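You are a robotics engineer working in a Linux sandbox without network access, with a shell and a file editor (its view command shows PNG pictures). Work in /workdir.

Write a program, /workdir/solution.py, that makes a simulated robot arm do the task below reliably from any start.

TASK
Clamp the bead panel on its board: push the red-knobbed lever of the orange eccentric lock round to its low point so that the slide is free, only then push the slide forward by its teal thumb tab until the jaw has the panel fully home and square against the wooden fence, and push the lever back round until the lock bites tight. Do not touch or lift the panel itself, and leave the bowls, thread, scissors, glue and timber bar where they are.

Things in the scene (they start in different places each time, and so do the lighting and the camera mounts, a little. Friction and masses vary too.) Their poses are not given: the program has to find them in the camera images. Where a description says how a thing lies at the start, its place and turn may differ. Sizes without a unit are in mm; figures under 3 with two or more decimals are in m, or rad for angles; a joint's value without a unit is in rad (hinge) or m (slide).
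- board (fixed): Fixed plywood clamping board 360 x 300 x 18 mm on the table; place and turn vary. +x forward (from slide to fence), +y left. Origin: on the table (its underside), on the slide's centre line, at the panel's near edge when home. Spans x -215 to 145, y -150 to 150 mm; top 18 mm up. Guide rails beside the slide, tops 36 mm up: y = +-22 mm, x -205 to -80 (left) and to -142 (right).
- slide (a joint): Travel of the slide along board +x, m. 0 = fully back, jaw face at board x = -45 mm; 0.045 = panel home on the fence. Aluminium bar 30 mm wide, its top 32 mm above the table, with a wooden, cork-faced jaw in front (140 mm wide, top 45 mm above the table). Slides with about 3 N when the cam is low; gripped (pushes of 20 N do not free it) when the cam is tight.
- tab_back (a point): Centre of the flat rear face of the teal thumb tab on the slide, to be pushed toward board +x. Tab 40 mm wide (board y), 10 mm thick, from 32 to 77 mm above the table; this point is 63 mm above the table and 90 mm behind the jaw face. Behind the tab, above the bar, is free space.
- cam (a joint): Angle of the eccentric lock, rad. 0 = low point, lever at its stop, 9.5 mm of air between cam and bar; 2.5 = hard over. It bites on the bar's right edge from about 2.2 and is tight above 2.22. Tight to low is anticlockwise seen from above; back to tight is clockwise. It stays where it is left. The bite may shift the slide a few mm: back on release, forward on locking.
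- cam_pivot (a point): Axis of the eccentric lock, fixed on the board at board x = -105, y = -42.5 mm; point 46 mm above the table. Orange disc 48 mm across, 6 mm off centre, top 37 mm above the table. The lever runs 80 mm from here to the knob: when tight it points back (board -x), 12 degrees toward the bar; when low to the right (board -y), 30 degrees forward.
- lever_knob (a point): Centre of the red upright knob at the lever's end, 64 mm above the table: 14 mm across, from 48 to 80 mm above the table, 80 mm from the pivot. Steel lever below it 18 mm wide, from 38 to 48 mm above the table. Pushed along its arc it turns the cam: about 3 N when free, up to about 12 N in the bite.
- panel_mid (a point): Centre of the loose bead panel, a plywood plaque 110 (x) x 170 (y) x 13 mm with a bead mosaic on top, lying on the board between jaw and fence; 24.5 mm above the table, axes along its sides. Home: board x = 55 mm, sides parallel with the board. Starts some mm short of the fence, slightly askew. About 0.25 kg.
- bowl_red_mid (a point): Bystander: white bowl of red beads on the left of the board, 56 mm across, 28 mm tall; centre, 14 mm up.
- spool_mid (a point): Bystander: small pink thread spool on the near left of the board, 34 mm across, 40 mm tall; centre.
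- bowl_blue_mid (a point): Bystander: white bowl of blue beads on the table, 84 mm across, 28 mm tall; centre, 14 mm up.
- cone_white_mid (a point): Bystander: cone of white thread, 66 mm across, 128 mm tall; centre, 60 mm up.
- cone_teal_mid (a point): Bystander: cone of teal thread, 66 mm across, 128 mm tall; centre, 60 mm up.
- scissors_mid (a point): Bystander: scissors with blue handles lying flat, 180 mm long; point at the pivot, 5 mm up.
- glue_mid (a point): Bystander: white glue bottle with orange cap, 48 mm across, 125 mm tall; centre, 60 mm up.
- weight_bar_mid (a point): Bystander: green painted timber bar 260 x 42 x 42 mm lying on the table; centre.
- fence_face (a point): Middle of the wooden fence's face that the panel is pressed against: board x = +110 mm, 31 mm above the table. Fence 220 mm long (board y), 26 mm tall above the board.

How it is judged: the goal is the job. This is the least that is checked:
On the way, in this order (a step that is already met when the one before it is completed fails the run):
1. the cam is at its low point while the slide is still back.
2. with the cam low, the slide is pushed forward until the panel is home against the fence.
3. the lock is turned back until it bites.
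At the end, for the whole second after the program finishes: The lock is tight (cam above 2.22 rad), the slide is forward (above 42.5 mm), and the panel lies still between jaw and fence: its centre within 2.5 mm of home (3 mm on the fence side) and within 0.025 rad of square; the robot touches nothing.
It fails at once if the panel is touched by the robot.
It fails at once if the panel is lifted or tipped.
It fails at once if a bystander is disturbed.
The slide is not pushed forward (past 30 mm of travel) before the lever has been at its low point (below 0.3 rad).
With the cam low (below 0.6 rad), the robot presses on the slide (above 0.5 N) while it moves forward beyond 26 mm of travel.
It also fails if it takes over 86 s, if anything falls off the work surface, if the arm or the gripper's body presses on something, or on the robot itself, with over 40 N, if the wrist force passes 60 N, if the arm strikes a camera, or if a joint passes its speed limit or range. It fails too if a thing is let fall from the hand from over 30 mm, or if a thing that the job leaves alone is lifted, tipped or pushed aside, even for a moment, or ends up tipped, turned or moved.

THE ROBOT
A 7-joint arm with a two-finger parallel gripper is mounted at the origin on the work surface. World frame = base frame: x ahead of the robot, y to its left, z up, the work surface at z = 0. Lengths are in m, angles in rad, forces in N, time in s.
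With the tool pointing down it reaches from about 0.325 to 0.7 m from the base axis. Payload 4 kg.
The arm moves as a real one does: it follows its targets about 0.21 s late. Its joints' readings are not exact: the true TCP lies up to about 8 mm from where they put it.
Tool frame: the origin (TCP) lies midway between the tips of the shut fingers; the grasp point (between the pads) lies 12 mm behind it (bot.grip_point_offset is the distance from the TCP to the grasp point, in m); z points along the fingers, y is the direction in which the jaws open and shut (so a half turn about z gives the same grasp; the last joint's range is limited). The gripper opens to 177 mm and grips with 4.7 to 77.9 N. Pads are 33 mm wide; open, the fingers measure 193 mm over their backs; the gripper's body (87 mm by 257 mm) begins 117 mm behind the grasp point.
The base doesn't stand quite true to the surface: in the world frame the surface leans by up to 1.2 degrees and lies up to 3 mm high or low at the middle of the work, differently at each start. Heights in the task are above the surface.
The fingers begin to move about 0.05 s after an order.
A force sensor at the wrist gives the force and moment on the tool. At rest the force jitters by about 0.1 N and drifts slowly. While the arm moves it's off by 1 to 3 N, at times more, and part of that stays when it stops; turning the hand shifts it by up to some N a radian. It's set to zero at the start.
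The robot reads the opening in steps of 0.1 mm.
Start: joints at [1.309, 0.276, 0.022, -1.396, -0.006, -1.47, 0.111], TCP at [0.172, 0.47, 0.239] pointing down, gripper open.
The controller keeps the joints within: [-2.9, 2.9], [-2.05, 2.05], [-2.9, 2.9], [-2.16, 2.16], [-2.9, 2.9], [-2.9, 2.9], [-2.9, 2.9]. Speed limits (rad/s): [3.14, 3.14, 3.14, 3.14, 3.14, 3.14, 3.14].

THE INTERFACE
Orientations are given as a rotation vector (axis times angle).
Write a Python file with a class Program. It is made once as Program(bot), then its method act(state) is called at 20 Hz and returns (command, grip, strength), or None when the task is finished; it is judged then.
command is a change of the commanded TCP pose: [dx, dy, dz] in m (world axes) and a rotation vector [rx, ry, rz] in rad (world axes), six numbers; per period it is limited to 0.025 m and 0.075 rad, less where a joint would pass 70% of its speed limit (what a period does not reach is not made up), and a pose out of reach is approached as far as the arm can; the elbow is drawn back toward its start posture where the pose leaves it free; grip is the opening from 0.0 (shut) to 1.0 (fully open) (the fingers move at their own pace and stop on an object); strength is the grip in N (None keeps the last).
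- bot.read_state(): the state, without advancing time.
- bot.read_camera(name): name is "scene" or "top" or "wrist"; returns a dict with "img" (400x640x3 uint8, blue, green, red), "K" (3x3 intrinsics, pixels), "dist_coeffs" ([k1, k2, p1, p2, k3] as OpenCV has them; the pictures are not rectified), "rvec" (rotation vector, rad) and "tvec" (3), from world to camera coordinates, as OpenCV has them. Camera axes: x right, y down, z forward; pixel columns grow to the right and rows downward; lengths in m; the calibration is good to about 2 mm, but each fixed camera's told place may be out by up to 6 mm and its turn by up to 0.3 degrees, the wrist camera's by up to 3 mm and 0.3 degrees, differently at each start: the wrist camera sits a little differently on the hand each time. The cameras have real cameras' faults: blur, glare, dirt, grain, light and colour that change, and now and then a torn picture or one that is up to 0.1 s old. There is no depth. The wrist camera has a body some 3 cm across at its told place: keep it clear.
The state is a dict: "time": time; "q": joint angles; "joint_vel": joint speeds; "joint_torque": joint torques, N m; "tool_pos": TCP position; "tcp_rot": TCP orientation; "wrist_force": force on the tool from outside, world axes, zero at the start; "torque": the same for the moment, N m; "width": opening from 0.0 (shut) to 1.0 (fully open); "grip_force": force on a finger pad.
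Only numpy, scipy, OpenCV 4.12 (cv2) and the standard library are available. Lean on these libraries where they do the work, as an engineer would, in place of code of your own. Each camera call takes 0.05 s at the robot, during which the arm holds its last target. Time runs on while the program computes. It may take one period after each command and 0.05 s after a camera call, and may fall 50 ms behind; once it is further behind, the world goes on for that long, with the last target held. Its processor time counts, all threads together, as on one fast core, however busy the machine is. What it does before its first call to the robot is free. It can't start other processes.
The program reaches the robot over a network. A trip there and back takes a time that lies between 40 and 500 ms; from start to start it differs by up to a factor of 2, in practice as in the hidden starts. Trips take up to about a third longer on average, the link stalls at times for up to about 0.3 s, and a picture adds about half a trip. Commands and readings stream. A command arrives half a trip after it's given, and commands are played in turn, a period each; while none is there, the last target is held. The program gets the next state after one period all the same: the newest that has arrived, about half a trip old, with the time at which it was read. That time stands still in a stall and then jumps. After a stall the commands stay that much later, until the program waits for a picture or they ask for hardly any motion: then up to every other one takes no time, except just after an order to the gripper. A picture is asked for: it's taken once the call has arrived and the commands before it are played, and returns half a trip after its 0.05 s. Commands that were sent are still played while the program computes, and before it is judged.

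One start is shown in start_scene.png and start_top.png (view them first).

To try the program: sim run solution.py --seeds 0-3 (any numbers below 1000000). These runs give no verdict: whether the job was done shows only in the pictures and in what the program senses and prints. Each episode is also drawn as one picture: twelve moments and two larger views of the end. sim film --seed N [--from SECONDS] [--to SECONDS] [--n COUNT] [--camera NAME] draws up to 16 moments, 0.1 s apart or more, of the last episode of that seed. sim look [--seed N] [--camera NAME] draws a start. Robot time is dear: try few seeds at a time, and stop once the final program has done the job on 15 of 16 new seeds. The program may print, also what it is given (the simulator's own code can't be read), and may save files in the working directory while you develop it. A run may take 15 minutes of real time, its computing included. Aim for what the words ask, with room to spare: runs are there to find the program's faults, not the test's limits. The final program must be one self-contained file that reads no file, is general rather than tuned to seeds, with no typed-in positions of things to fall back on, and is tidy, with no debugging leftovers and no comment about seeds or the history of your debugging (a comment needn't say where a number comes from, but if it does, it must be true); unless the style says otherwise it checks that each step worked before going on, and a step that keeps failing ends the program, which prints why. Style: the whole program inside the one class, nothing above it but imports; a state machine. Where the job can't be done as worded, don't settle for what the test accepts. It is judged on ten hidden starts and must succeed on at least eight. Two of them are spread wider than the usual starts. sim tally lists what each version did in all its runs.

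View /workdir/start_scene.png

View /workdir/start_top.png

```bash
cd /workdir; ls -la; sim --help; sim run --help; sim look --help; sim film --help; nproc; python3 -c "import cv2,scipy,numpy;print(cv2.__version__,scipy.__version__,numpy.__version__)"
```

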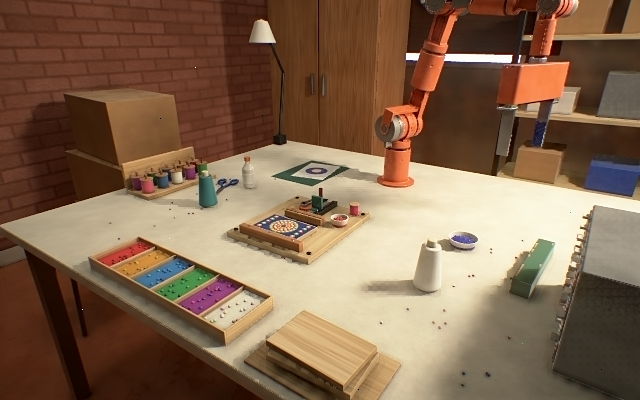

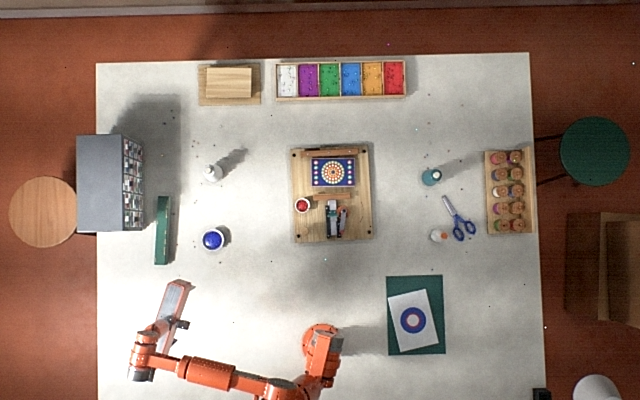

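```text
total 700
drwxr-xr-x  3 agent agent   4096 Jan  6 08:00 .
drwxr-xr-x 23 root  root    4096 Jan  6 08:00 ..
drwxr-xr-x  2 agent agent   4096 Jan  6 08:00 pics
-rw-r--r--  1 agent agent 330131 Jan  1  1970 start_scene.png
-rw-r--r--  1 agent agent 371482 Jan  1  1970 start_top.png
usage: sim [-h] {run,look,film,tally} ...

positional arguments:
  {run,look,film,tally}

options:
  -h, --help            show this help message and exit
usage: sim run [-h] [--seeds SEEDS] [--film] program

positional arguments:
  program

options:
  -h, --help     show this help message and exit
  --seeds SEEDS
  --film
usage: sim look [-h] [--seed SEED] [--camera CAMERA]

options:
  -h, --help       show this help message and exit
  --seed SEED
  --camera CAMERA
usage: sim film [-h] [--seed SEED] [--from START] [--to STOP] [--n N]
                [--camera CAMERA]

options:
  -h, --help       show this help message and exit
  --seed SEED
  --from START
  --to STOP
  --n N
  --camera CAMERA
4
4.12.0 1.16.1 2.3.5
```

```bash
cd /workdir; for s in 0 1 2 3; do sim look --seed $s --camera top; done; sim look --seed 0 --camera wrist; ls pics; sim tally
```

```text
picture: /workdir/pics/look_1.png
picture: /workdir/pics/look_2.png
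picture: /workdir/pics/look_3.png
picture: /workdir/pics/look_4.png
picture: /workdir/pics/look_5.png
look_1.png
look_2.png
look_3.png
look_4.png
look_5.png
no runs yet
```

```bash
cd /workdir; python3 -c "
import cv2,numpy as np
ims=[cv2.imread(f'pics/look_{i}.png') for i in range(1,6)]
print([i.shape for i in ims])
cv2.imwrite('a.png',np.vstack([np.hstack(ims[:2]),np.hstack(ims[2:4])]))
t=cv2.imread('start_top.png');cv2.imwrite('b.png',cv2.resize(t[130:260,270:400],None,fx=7,fy=7,interpolation=cv2.INTER_CUBIC))
"
```

View /workdir/a.png

View /workdir/b.png

View /workdir/pics/look_5.png

```text
[(400, 640, 3), (400, 640, 3), (400, 640, 3), (400, 640, 3), (400, 640, 3)]
```

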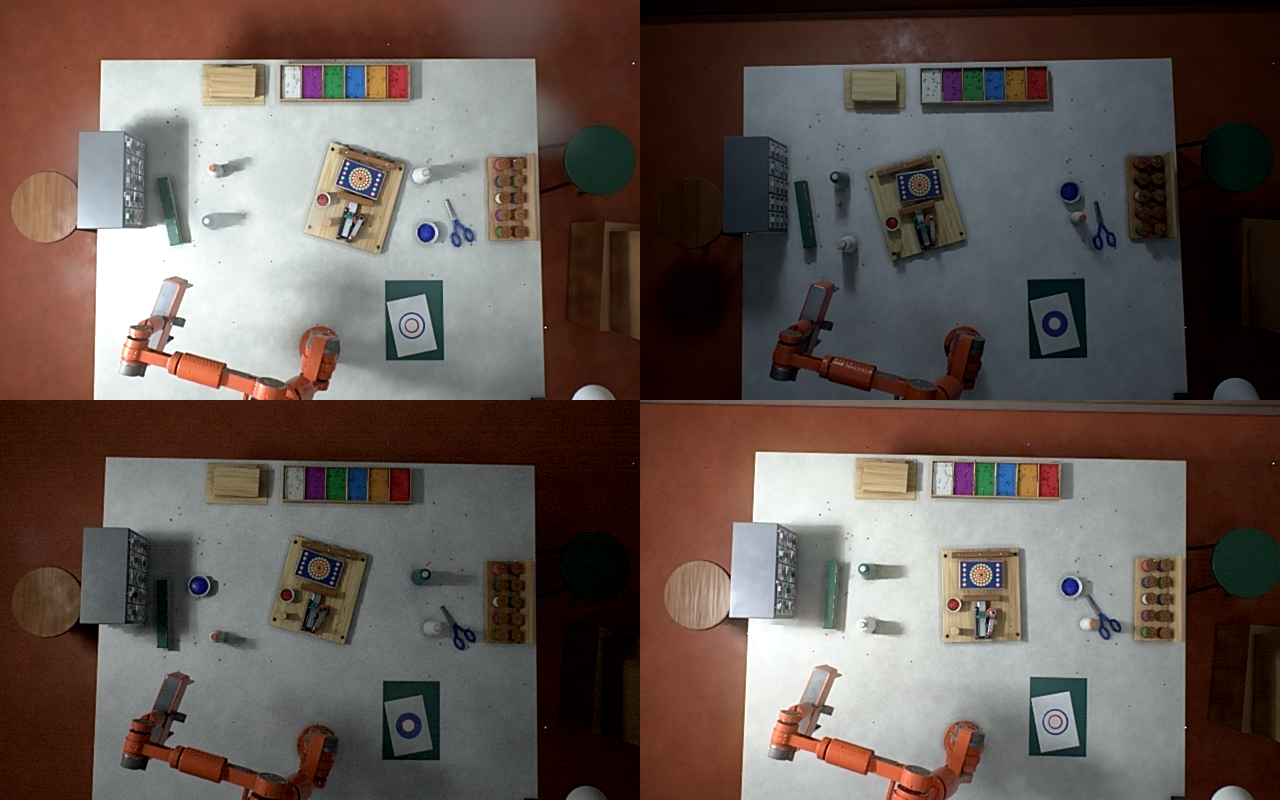

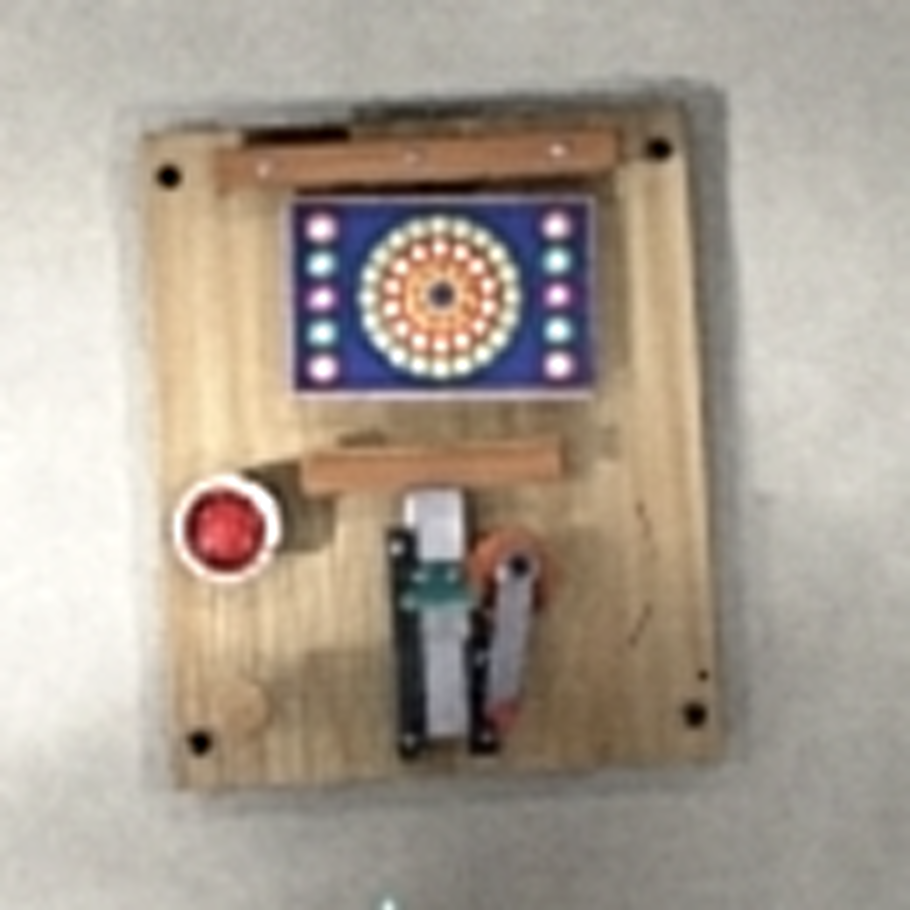

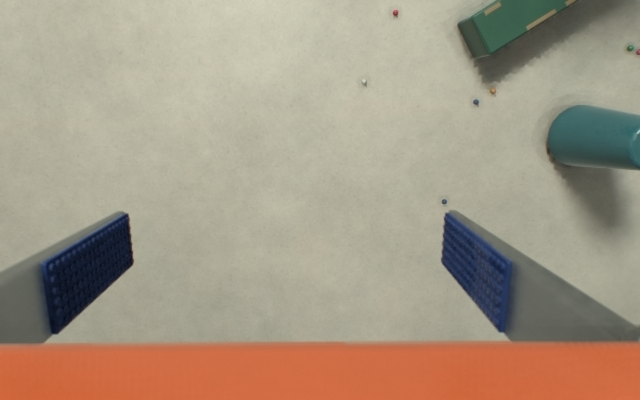

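```bash
mkdir -p /workdir/dev/d; cd /workdir; cat > dev/probe.py <<'E'
import numpy as np, pickle, time, os
from scipy.spatial.transform import Rotation as R
class Program:
    def __init__(s,bot):
        s.bot=bot; s.g=s.run(); s.log=[]; s.tr=[]
    def act(s,st):
        s.st=st; s.tr.append(st)
        try: return next(s.g)
        except StopIteration:
            n=len(os.listdir('/workdir/dev/d'))
            pickle.dump((s.log,s.tr),open(f'/workdir/dev/d/probe{n}.pkl','wb')); return None
    def shot(s,n):
        c=s.bot.read_camera(n); s.log.append((n,c,s.bot.read_state()))
    def move(s,p,yaw,T):
        Rg=R.from_euler('z',yaw)*R.from_euler('x',np.pi)
        dp=np.array(p)-s.p; dr=(Rg*s.R.inv()).as_rotvec(); n=int(T*20); u0=0
        for i in range(1,n+1):
            t=i/n; u=t*t*(3-2*t); yield (np.r_[dp,dr]*(u-u0),0.0,40); u0=u
        s.p=np.array(p); s.R=Rg
        for i in range(16): yield (np.zeros(6),0.0,40)
    def run(s):
        print(s.st, s.bot.grip_point_offset)
        s.p=np.array(s.st['tool_pos']); s.R=R.from_rotvec(s.st['tcp_rot']); print(s.R.as_matrix())
        for n in ('top','scene','wrist'): s.shot(n)
        y0=np.arctan2(s.R.as_matrix()[1,0],s.R.as_matrix()[0,0])-1.2
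        y0=round(y0/(np.pi/2))*np.pi/2; print(y0)
        for p,y,T in [((.48,0,.22),y0,3),((.44,0,.14),y0,1),((.44,0,.14),y0-np.pi/2,2),((.44,0,.22),y0-np.pi/2,1)]:
            yield from s.move(p,y,T); s.shot('wrist'); print(s.st['time'],s.p,s.st['tool_pos'],s.st['q'],s.st['wrist_force'])
        s.shot('top'); s.shot('scene')
E
sim run dev/probe.py --seeds 3; ls dev/d pics
```

```text
seed 3: ran (13.72 s)
  peaks (forces smoothed over 0.04 s; joint_speed as a share of its limit): {'wrist_N': 0.88, 'joint_speed': 0.37}
  printed:
    {'time': 0.0, 'q': array([ 1.30698985,  0.27981831,  0.02595038, -1.39633423, -0.00419573,
           -1.46785472,  0.11357726]), 'joint_vel': array([-0.00290425,  0.00073783, -0.00230514,  0.00017874, -0.00201205,
           -0.00092211, -0.00036978]), 'joint_torque': array([ 8.06133133e-01, -2.16512386e+01, -4.08307983e-01,  1.53433182e+01,
           -8.97049325e-01, -5.00166392e-03,  2.71749800e-02]), 'tool_pos': array([0.17074091, 0.47079891, 0.23620376]), 'tcp_rot': array([-2.57549605, -1.79776053,  0.00584612]), 'wrist_force': array([0., 0., 0.]), 'torque': array([-0.00134063, -0.00186372, -0.00284995]), 'grip_force': 0.0, 'width': 0.9999098083427284} 0.0115
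    [[ 0.34476934  0.93868107 -0.00345768]
     [ 0.9386837  -0.34477601 -0.00155024]
     [-0.00264731 -0.00271119 -0.99999282]]
    0.0
    4.45 [0.48 0.   0.22] [ 0.48224846 -0.0009228   0.22253067] [ 0.3210122   0.29918938 -0.28173103 -1.43520646  0.07996508 -1.41543504
      0.03756089] [-0.572763   -1.27594099 -0.02190508]
    6.4917 [0.44 0.   0.14] [ 0.44116228 -0.00122405  0.14236439] [ 0.26822699  0.23504085 -0.17880606 -1.72744796  0.04155916 -1.18046713
      0.07728248] [ 0.05639674 -1.01708567 -0.05930696]
    9.525 [0.44 0.   0.14] [ 0.44179174 -0.00104541  0.14180576] [ 0.31634894  0.25556209 -0.24032721 -1.70944869  0.06195582 -1.18771333
      1.62986807] [-1.47392247 -1.81841691 -0.20960069]
    11.625 [0.44 0.   0.22] [ 0.44155819 -0.00118004  0.22263768] [ 0.2328315   0.17951936 -0.13484715 -1.56854422  0.02192382 -1.39723946
      1.66588136] [-1.55063396 -1.45940414 -0.80261991]
seed 3 drawn, picture: /workdir/pics/film_1_3.png
1 run
dev/d:
probe0.pkl

pics:
film_1_3.png
look_1.png
look_2.png
look_3.png
look_4.png
look_5.png
```

```bash
cd /workdir; python3 -c "
import cv2,numpy as np,pickle
from scipy.spatial.transform import Rotation as R
np.set_printoptions(precision=4,suppress=True)
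log,tr=pickle.load(open('dev/d/probe0.pkl','rb'))
for n,c,st in log:
    Rc=R.from_rotvec(c['rvec'].ravel()).as_matrix();C=-Rc.T@c['tvec'].ravel()
    print(n,c.keys(),c['K'].ravel(),c['dist_coeffs'],C,st['time'])
    if n=='wrist':
        Rt=R.from_rotvec(st['tcp_rot']).as_matrix();print(Rt.T@(C-st['tool_pos']),(Rt.T@Rc.T))
w=[c['img'] for n,c,s in log if n=='wrist'][1:]
cv2.imwrite('a.png',cv2.resize(np.vstack([np.hstack(w[:2]),np.hstack(w[2:4])]),None,fx=1.5,fy=1.5,interpolation=cv2.INTER_CUBIC))
print([round(s['time'],2) for s in tr[:60]])
"
```

View /workdir/a.png

View /workdir/pics/film_1_3.png

```text
top dict_keys(['img', 'K', 'dist_coeffs', 'rvec', 'tvec']) [534.63   0.   319.5    0.   534.63 199.5    0.     0.     1.  ] [0. 0. 0. 0. 0.] [ 0.4055 -0.0001  2.0773] 0.1667
scene dict_keys(['img', 'K', 'dist_coeffs', 'rvec', 'tvec']) [397.3   0.  322.7   0.  397.3 207.2   0.    0.    1. ] [0.0292 0.     0.     0.     0.    ] [1.4832 0.6262 0.5663] 0.4167
wrist dict_keys(['img', 'K', 'dist_coeffs', 'rvec', 'tvec']) [406.2889   0.     309.5333   0.     406.2889 193.05     0.       0.
   1.    ] [0. 0. 0. 0. 0.] [0.2101 0.5355 0.4592] 0.6417
[ 0.0736  0.0141 -0.2231] [[ 0.0005 -0.976  -0.2179]
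 [ 1.      0.0003  0.0007]
 [-0.0006 -0.2179  0.976 ]]
wrist dict_keys(['img', 'K', 'dist_coeffs', 'rvec', 'tvec']) [406.2889   0.     309.5333   0.     406.2889 193.05     0.       0.
   1.    ] [0. 0. 0. 0. 0.] [ 0.5546 -0.0144  0.4459] 4.6833
[ 0.0739  0.0139 -0.2232] [[ 0.0006 -0.9761 -0.2175]
 [ 1.      0.0004  0.0007]
 [-0.0006 -0.2175  0.9761]]
wrist dict_keys(['img', 'K', 'dist_coeffs', 'rvec', 'tvec']) [406.2889   0.     309.5333   0.     406.2889 193.05     0.       0.
   1.    ] [0. 0. 0. 0. 0.] [ 0.5142 -0.0146  0.3657] 6.725
[ 0.0736  0.014  -0.2232] [[ 0.0005 -0.976  -0.2179]
 [ 1.      0.0004  0.0007]
 [-0.0006 -0.2179  0.976 ]]
wrist dict_keys(['img', 'K', 'dist_coeffs', 'rvec', 'tvec']) [406.2889   0.     309.5333   0.     406.2889 193.05     0.       0.
   1.    ] [0. 0. 0. 0. 0.] [ 0.4288 -0.0741  0.3662] 9.8333
[ 0.0735  0.0136 -0.2233] [[ 0.0005 -0.976  -0.2179]
 [ 1.      0.0006 -0.    ]
 [ 0.0001 -0.2179  0.976 ]]
wrist dict_keys(['img', 'K', 'dist_coeffs', 'rvec', 'tvec']) [406.2889   0.     309.5333   0.     406.2889 193.05     0.       0.
   1.    ] [0. 0. 0. 0. 0.] [ 0.4282 -0.0742  0.4463] 11.8833
[ 0.0736  0.0142 -0.2229] [[ 0.0005 -0.976  -0.2178]
 [ 1.      0.0002  0.0013]
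 [-0.0012 -0.2178  0.976 ]]
top dict_keys(['img', 'K', 'dist_coeffs', 'rvec', 'tvec']) [534.63   0.   319.5    0.   534.63 199.5    0.     0.     1.  ] [0. 0. 0. 0. 0.] [ 0.4055 -0.0001  2.0773] 12.125
scene dict_keys(['img', 'K', 'dist_coeffs', 'rvec', 'tvec']) [397.3   0.  322.7   0.  397.3 207.2   0.    0.    1. ] [0.0292 0.     0.     0.     0.    ] [1.4832 0.6262 0.5663] 12.3583
[0.0, 0.69, 0.75, 0.8, 0.85, 0.89, 0.94, 0.99, 1.03, 1.1, 1.14, 1.2, 1.25, 1.29, 1.34, 1.39, 1.44, 1.5, 1.55, 1.59, 1.65, 1.69, 1.75, 1.8, 1.84, 1.9, 1.94, 2.0, 2.04, 2.1, 2.15, 2.2, 2.24, 2.29, 2.35, 2.39, 2.44, 2.49, 2.55, 2.59, 2.65, 2.7, 2.73, 2.8, 2.85, 2.9, 2.95, 2.99, 3.05, 3.1, 3.14, 3.2, 3.25, 3.3, 3.35, 3.4, 3.44, 3.5, 3.54, 3.59]
```

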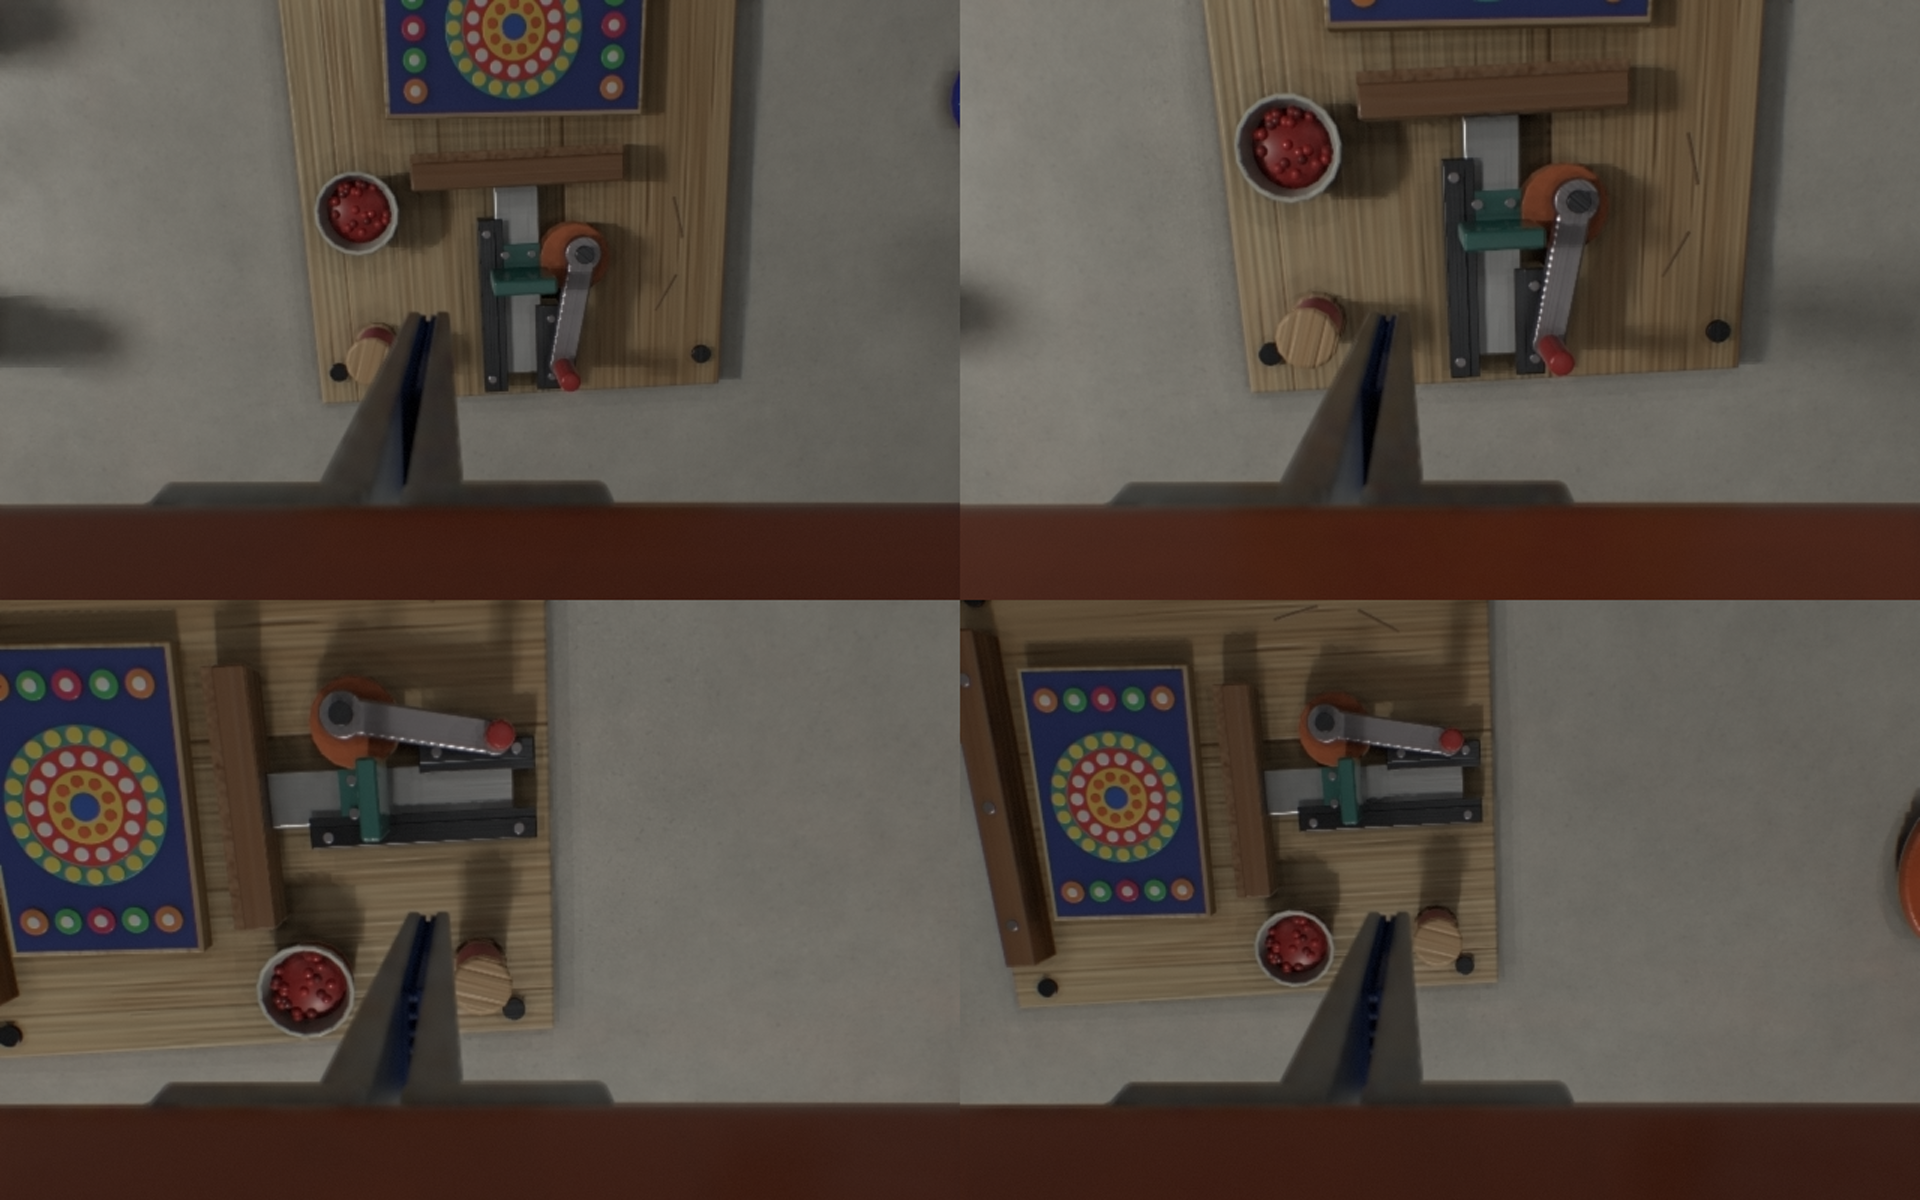

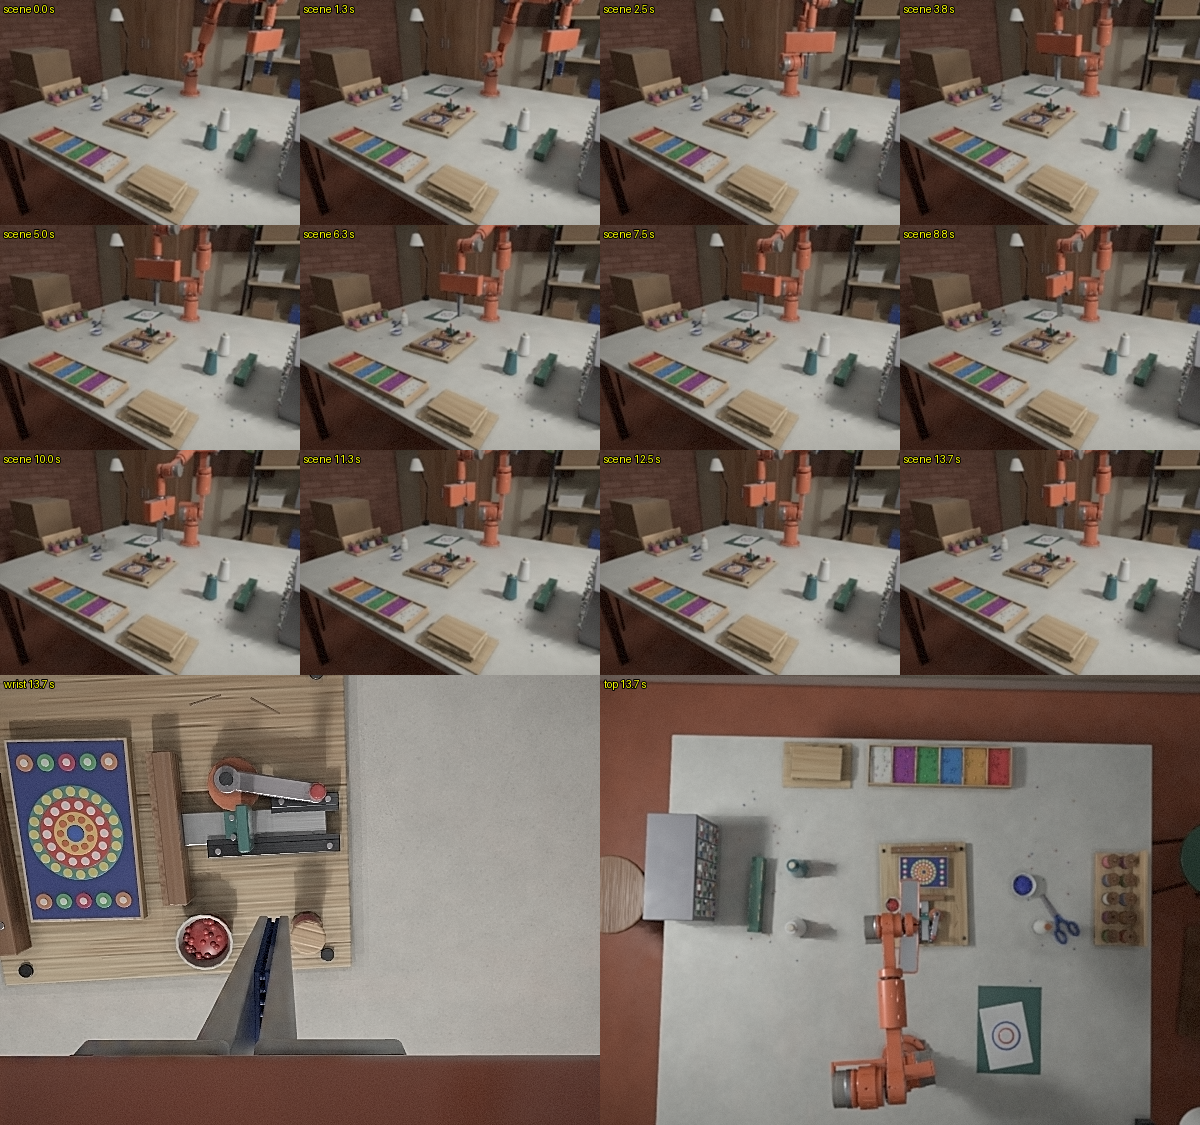

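```bash
cd /workdir; cat > dev/m.py <<'E'
import cv2,numpy as np,pickle
from scipy.spatial.transform import Rotation as R
from scipy.optimize import least_squares
np.set_printoptions(precision=4,suppress=True,linewidth=160)
log,tr=pickle.load(open('dev/d/probe0.pkl','rb'))
for s in tr[:100:4]: print(round(s['time'],2),s['tool_pos'],round(s['width'],3),s['wrist_force'])
for s in tr[-6:]: print(round(s['time'],2),s['tool_pos'],s['tcp_rot'],s['wrist_force'])
W=[c for n,c,s in log if n=='wrist'][1:]
# hand picked (in 1.5x mosaic): pivot, rear corners
obs=[(0,(-105,-42.5,52),(584,254)),(0,(-215,150,18),(322,403)),(0,(-215,-150,18),(718,382)),(1,(-215,150,18),(1251-960,392)),(1,(-215,-150,18),(1737-960,366)),(2,(-215,150,18),(552,1027-600)),(3,(-215,150,18),(1498-960,981-600)),(3,(145,150,18),(1020-960,1008-600))]
def proj(c,P): return cv2.projectPoints(np.array(P,float).reshape(-1,3),c['rvec'],c['tvec'],c['K'],c['dist_coeffs'])[0].reshape(-1,2)
def T(x,P): return R.from_euler('z',x[3]).apply(np.array(P)/1000)+x[:3]
x=least_squares(lambda x:np.concatenate([proj(W[i],T(x,P))[0]-(np.array(u)+.5)/1.5+.5 for i,P,u in obs]),[.6,0,0,0]);print(x.x,x.fun);x=x.x
out=[]
for i,z in ((1,18),(3,18)):
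    X,Y=np.meshgrid(np.arange(-240,160,.5),np.arange(170,-170,-.5))
    uv=proj(W[i],T(x,np.c_[X.ravel(),Y.ravel(),np.full(X.size,z)])).reshape(*X.shape,2).astype('f')
    out.append(cv2.remap(W[i]['img'],uv,None,cv2.INTER_CUBIC))
cv2.imwrite('a.png',cv2.convertScaleAbs(np.hstack(out),alpha=1.7))
E
python3 dev/m.py
```

View /workdir/a.png

```text
0.0 [0.1707 0.4708 0.2362] 1.0 [0. 0. 0.]
0.85 [0.1707 0.4709 0.2363] 0.992 [-0.388  -0.1226 -0.2264]
1.03 [0.1713 0.4705 0.2367] 0.814 [-0.5657  0.3415 -1.2014]
1.25 [0.1796 0.4587 0.2379] 0.57 [-0.8025  0.0476 -0.0322]
1.44 [0.1923 0.4391 0.2376] 0.354 [0.3576 0.2437 0.191 ]
1.65 [0.2121 0.4094 0.2368] 0.119 [-1.2328  0.1807  0.0554]
1.84 [0.2346 0.3756 0.2356] 0.003 [ 0.1143 -2.0093 -0.1766]
2.04 [0.2614 0.3351 0.2342] 0.003 [-1.5362 -0.6551  0.1206]
2.24 [0.2906 0.291  0.2327] 0.003 [ 0.4429 -0.4085  0.3285]
2.44 [0.321  0.2448 0.231 ] 0.003 [-0.3294 -1.4057  0.408 ]
2.65 [0.3511 0.1951 0.2292] 0.003 [ 0.6871 -0.233  -2.2236]
2.85 [0.38   0.1499 0.2273] 0.003 [ 0.8953 -1.0448 -0.3564]
3.05 [0.4075 0.108  0.226 ] 0.003 [-0.4839 -1.86   -0.5014]
3.25 [0.433  0.0708 0.2248] 0.003 [ 0.6187 -1.9051 -1.0538]
3.44 [0.4525 0.0402 0.2239] 0.003 [-0.9624 -0.9597 -0.1395]
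3.65 [0.468  0.0143 0.2233] 0.003 [ 0.4024 -1.7954  0.1357]
3.85 [0.4772 0.0024 0.2227] 0.003 [-0.3399 -1.5458 -0.5083]
4.05 [ 0.4803 -0.0001  0.2221] 0.003 [-0.2692 -1.3078 -0.1341]
4.24 [ 0.4816 -0.0006  0.2212] 0.003 [-0.0134 -0.9848 -0.6458]
4.45 [ 0.4822 -0.0009  0.2225] 0.003 [-0.5728 -1.2759 -0.0219]
4.89 [ 0.4808 -0.0012  0.2224] 0.003 [-0.2424 -0.7119 -0.235 ]
5.08 [ 0.4795 -0.0013  0.2196] 0.003 [ 0.4932 -1.5196  0.0347]
5.29 [ 0.4733 -0.0013  0.2066] 0.003 [ 0.5268 -1.2863 -0.6058]
5.49 [ 0.463  -0.0016  0.186 ] 0.003 [ 0.3503 -1.4    -0.8025]
5.69 [ 0.4519 -0.002   0.164 ] 0.003 [-0.3005 -0.8699 -0.0022]
11.38 [ 0.441  -0.0012  0.2219] [ 2.2198 -2.2172 -0.0004] [-1.441  -1.5541 -0.6796]
11.43 [ 0.4411 -0.0012  0.2221] [ 2.2199 -2.2173 -0.0003] [-1.5116 -1.617  -0.7384]
11.48 [ 0.4412 -0.0012  0.2222] [ 2.2201 -2.2174  0.    ] [-1.8354 -1.6344 -0.9629]
11.53 [ 0.4413 -0.0012  0.2224] [ 2.2202 -2.2176  0.0003] [-1.7139 -1.5327 -0.7583]
11.57 [ 0.4414 -0.0012  0.2225] [ 2.2204 -2.2177  0.0005] [-1.7067 -1.5016 -0.6764]
11.62 [ 0.4416 -0.0012  0.2226] [ 2.2206 -2.2179  0.0009] [-1.5506 -1.4594 -0.8026]
[ 0.5953 -0.0461 -0.0043  0.0549] [-0.4176 -1.6432 -0.1997 -0.7204  0.7828 -0.2826 -1.4796 -0.1306  1.39    0.3759  1.1499  0.7341 -0.3282  0.41    1.8187 -1.5334]
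```

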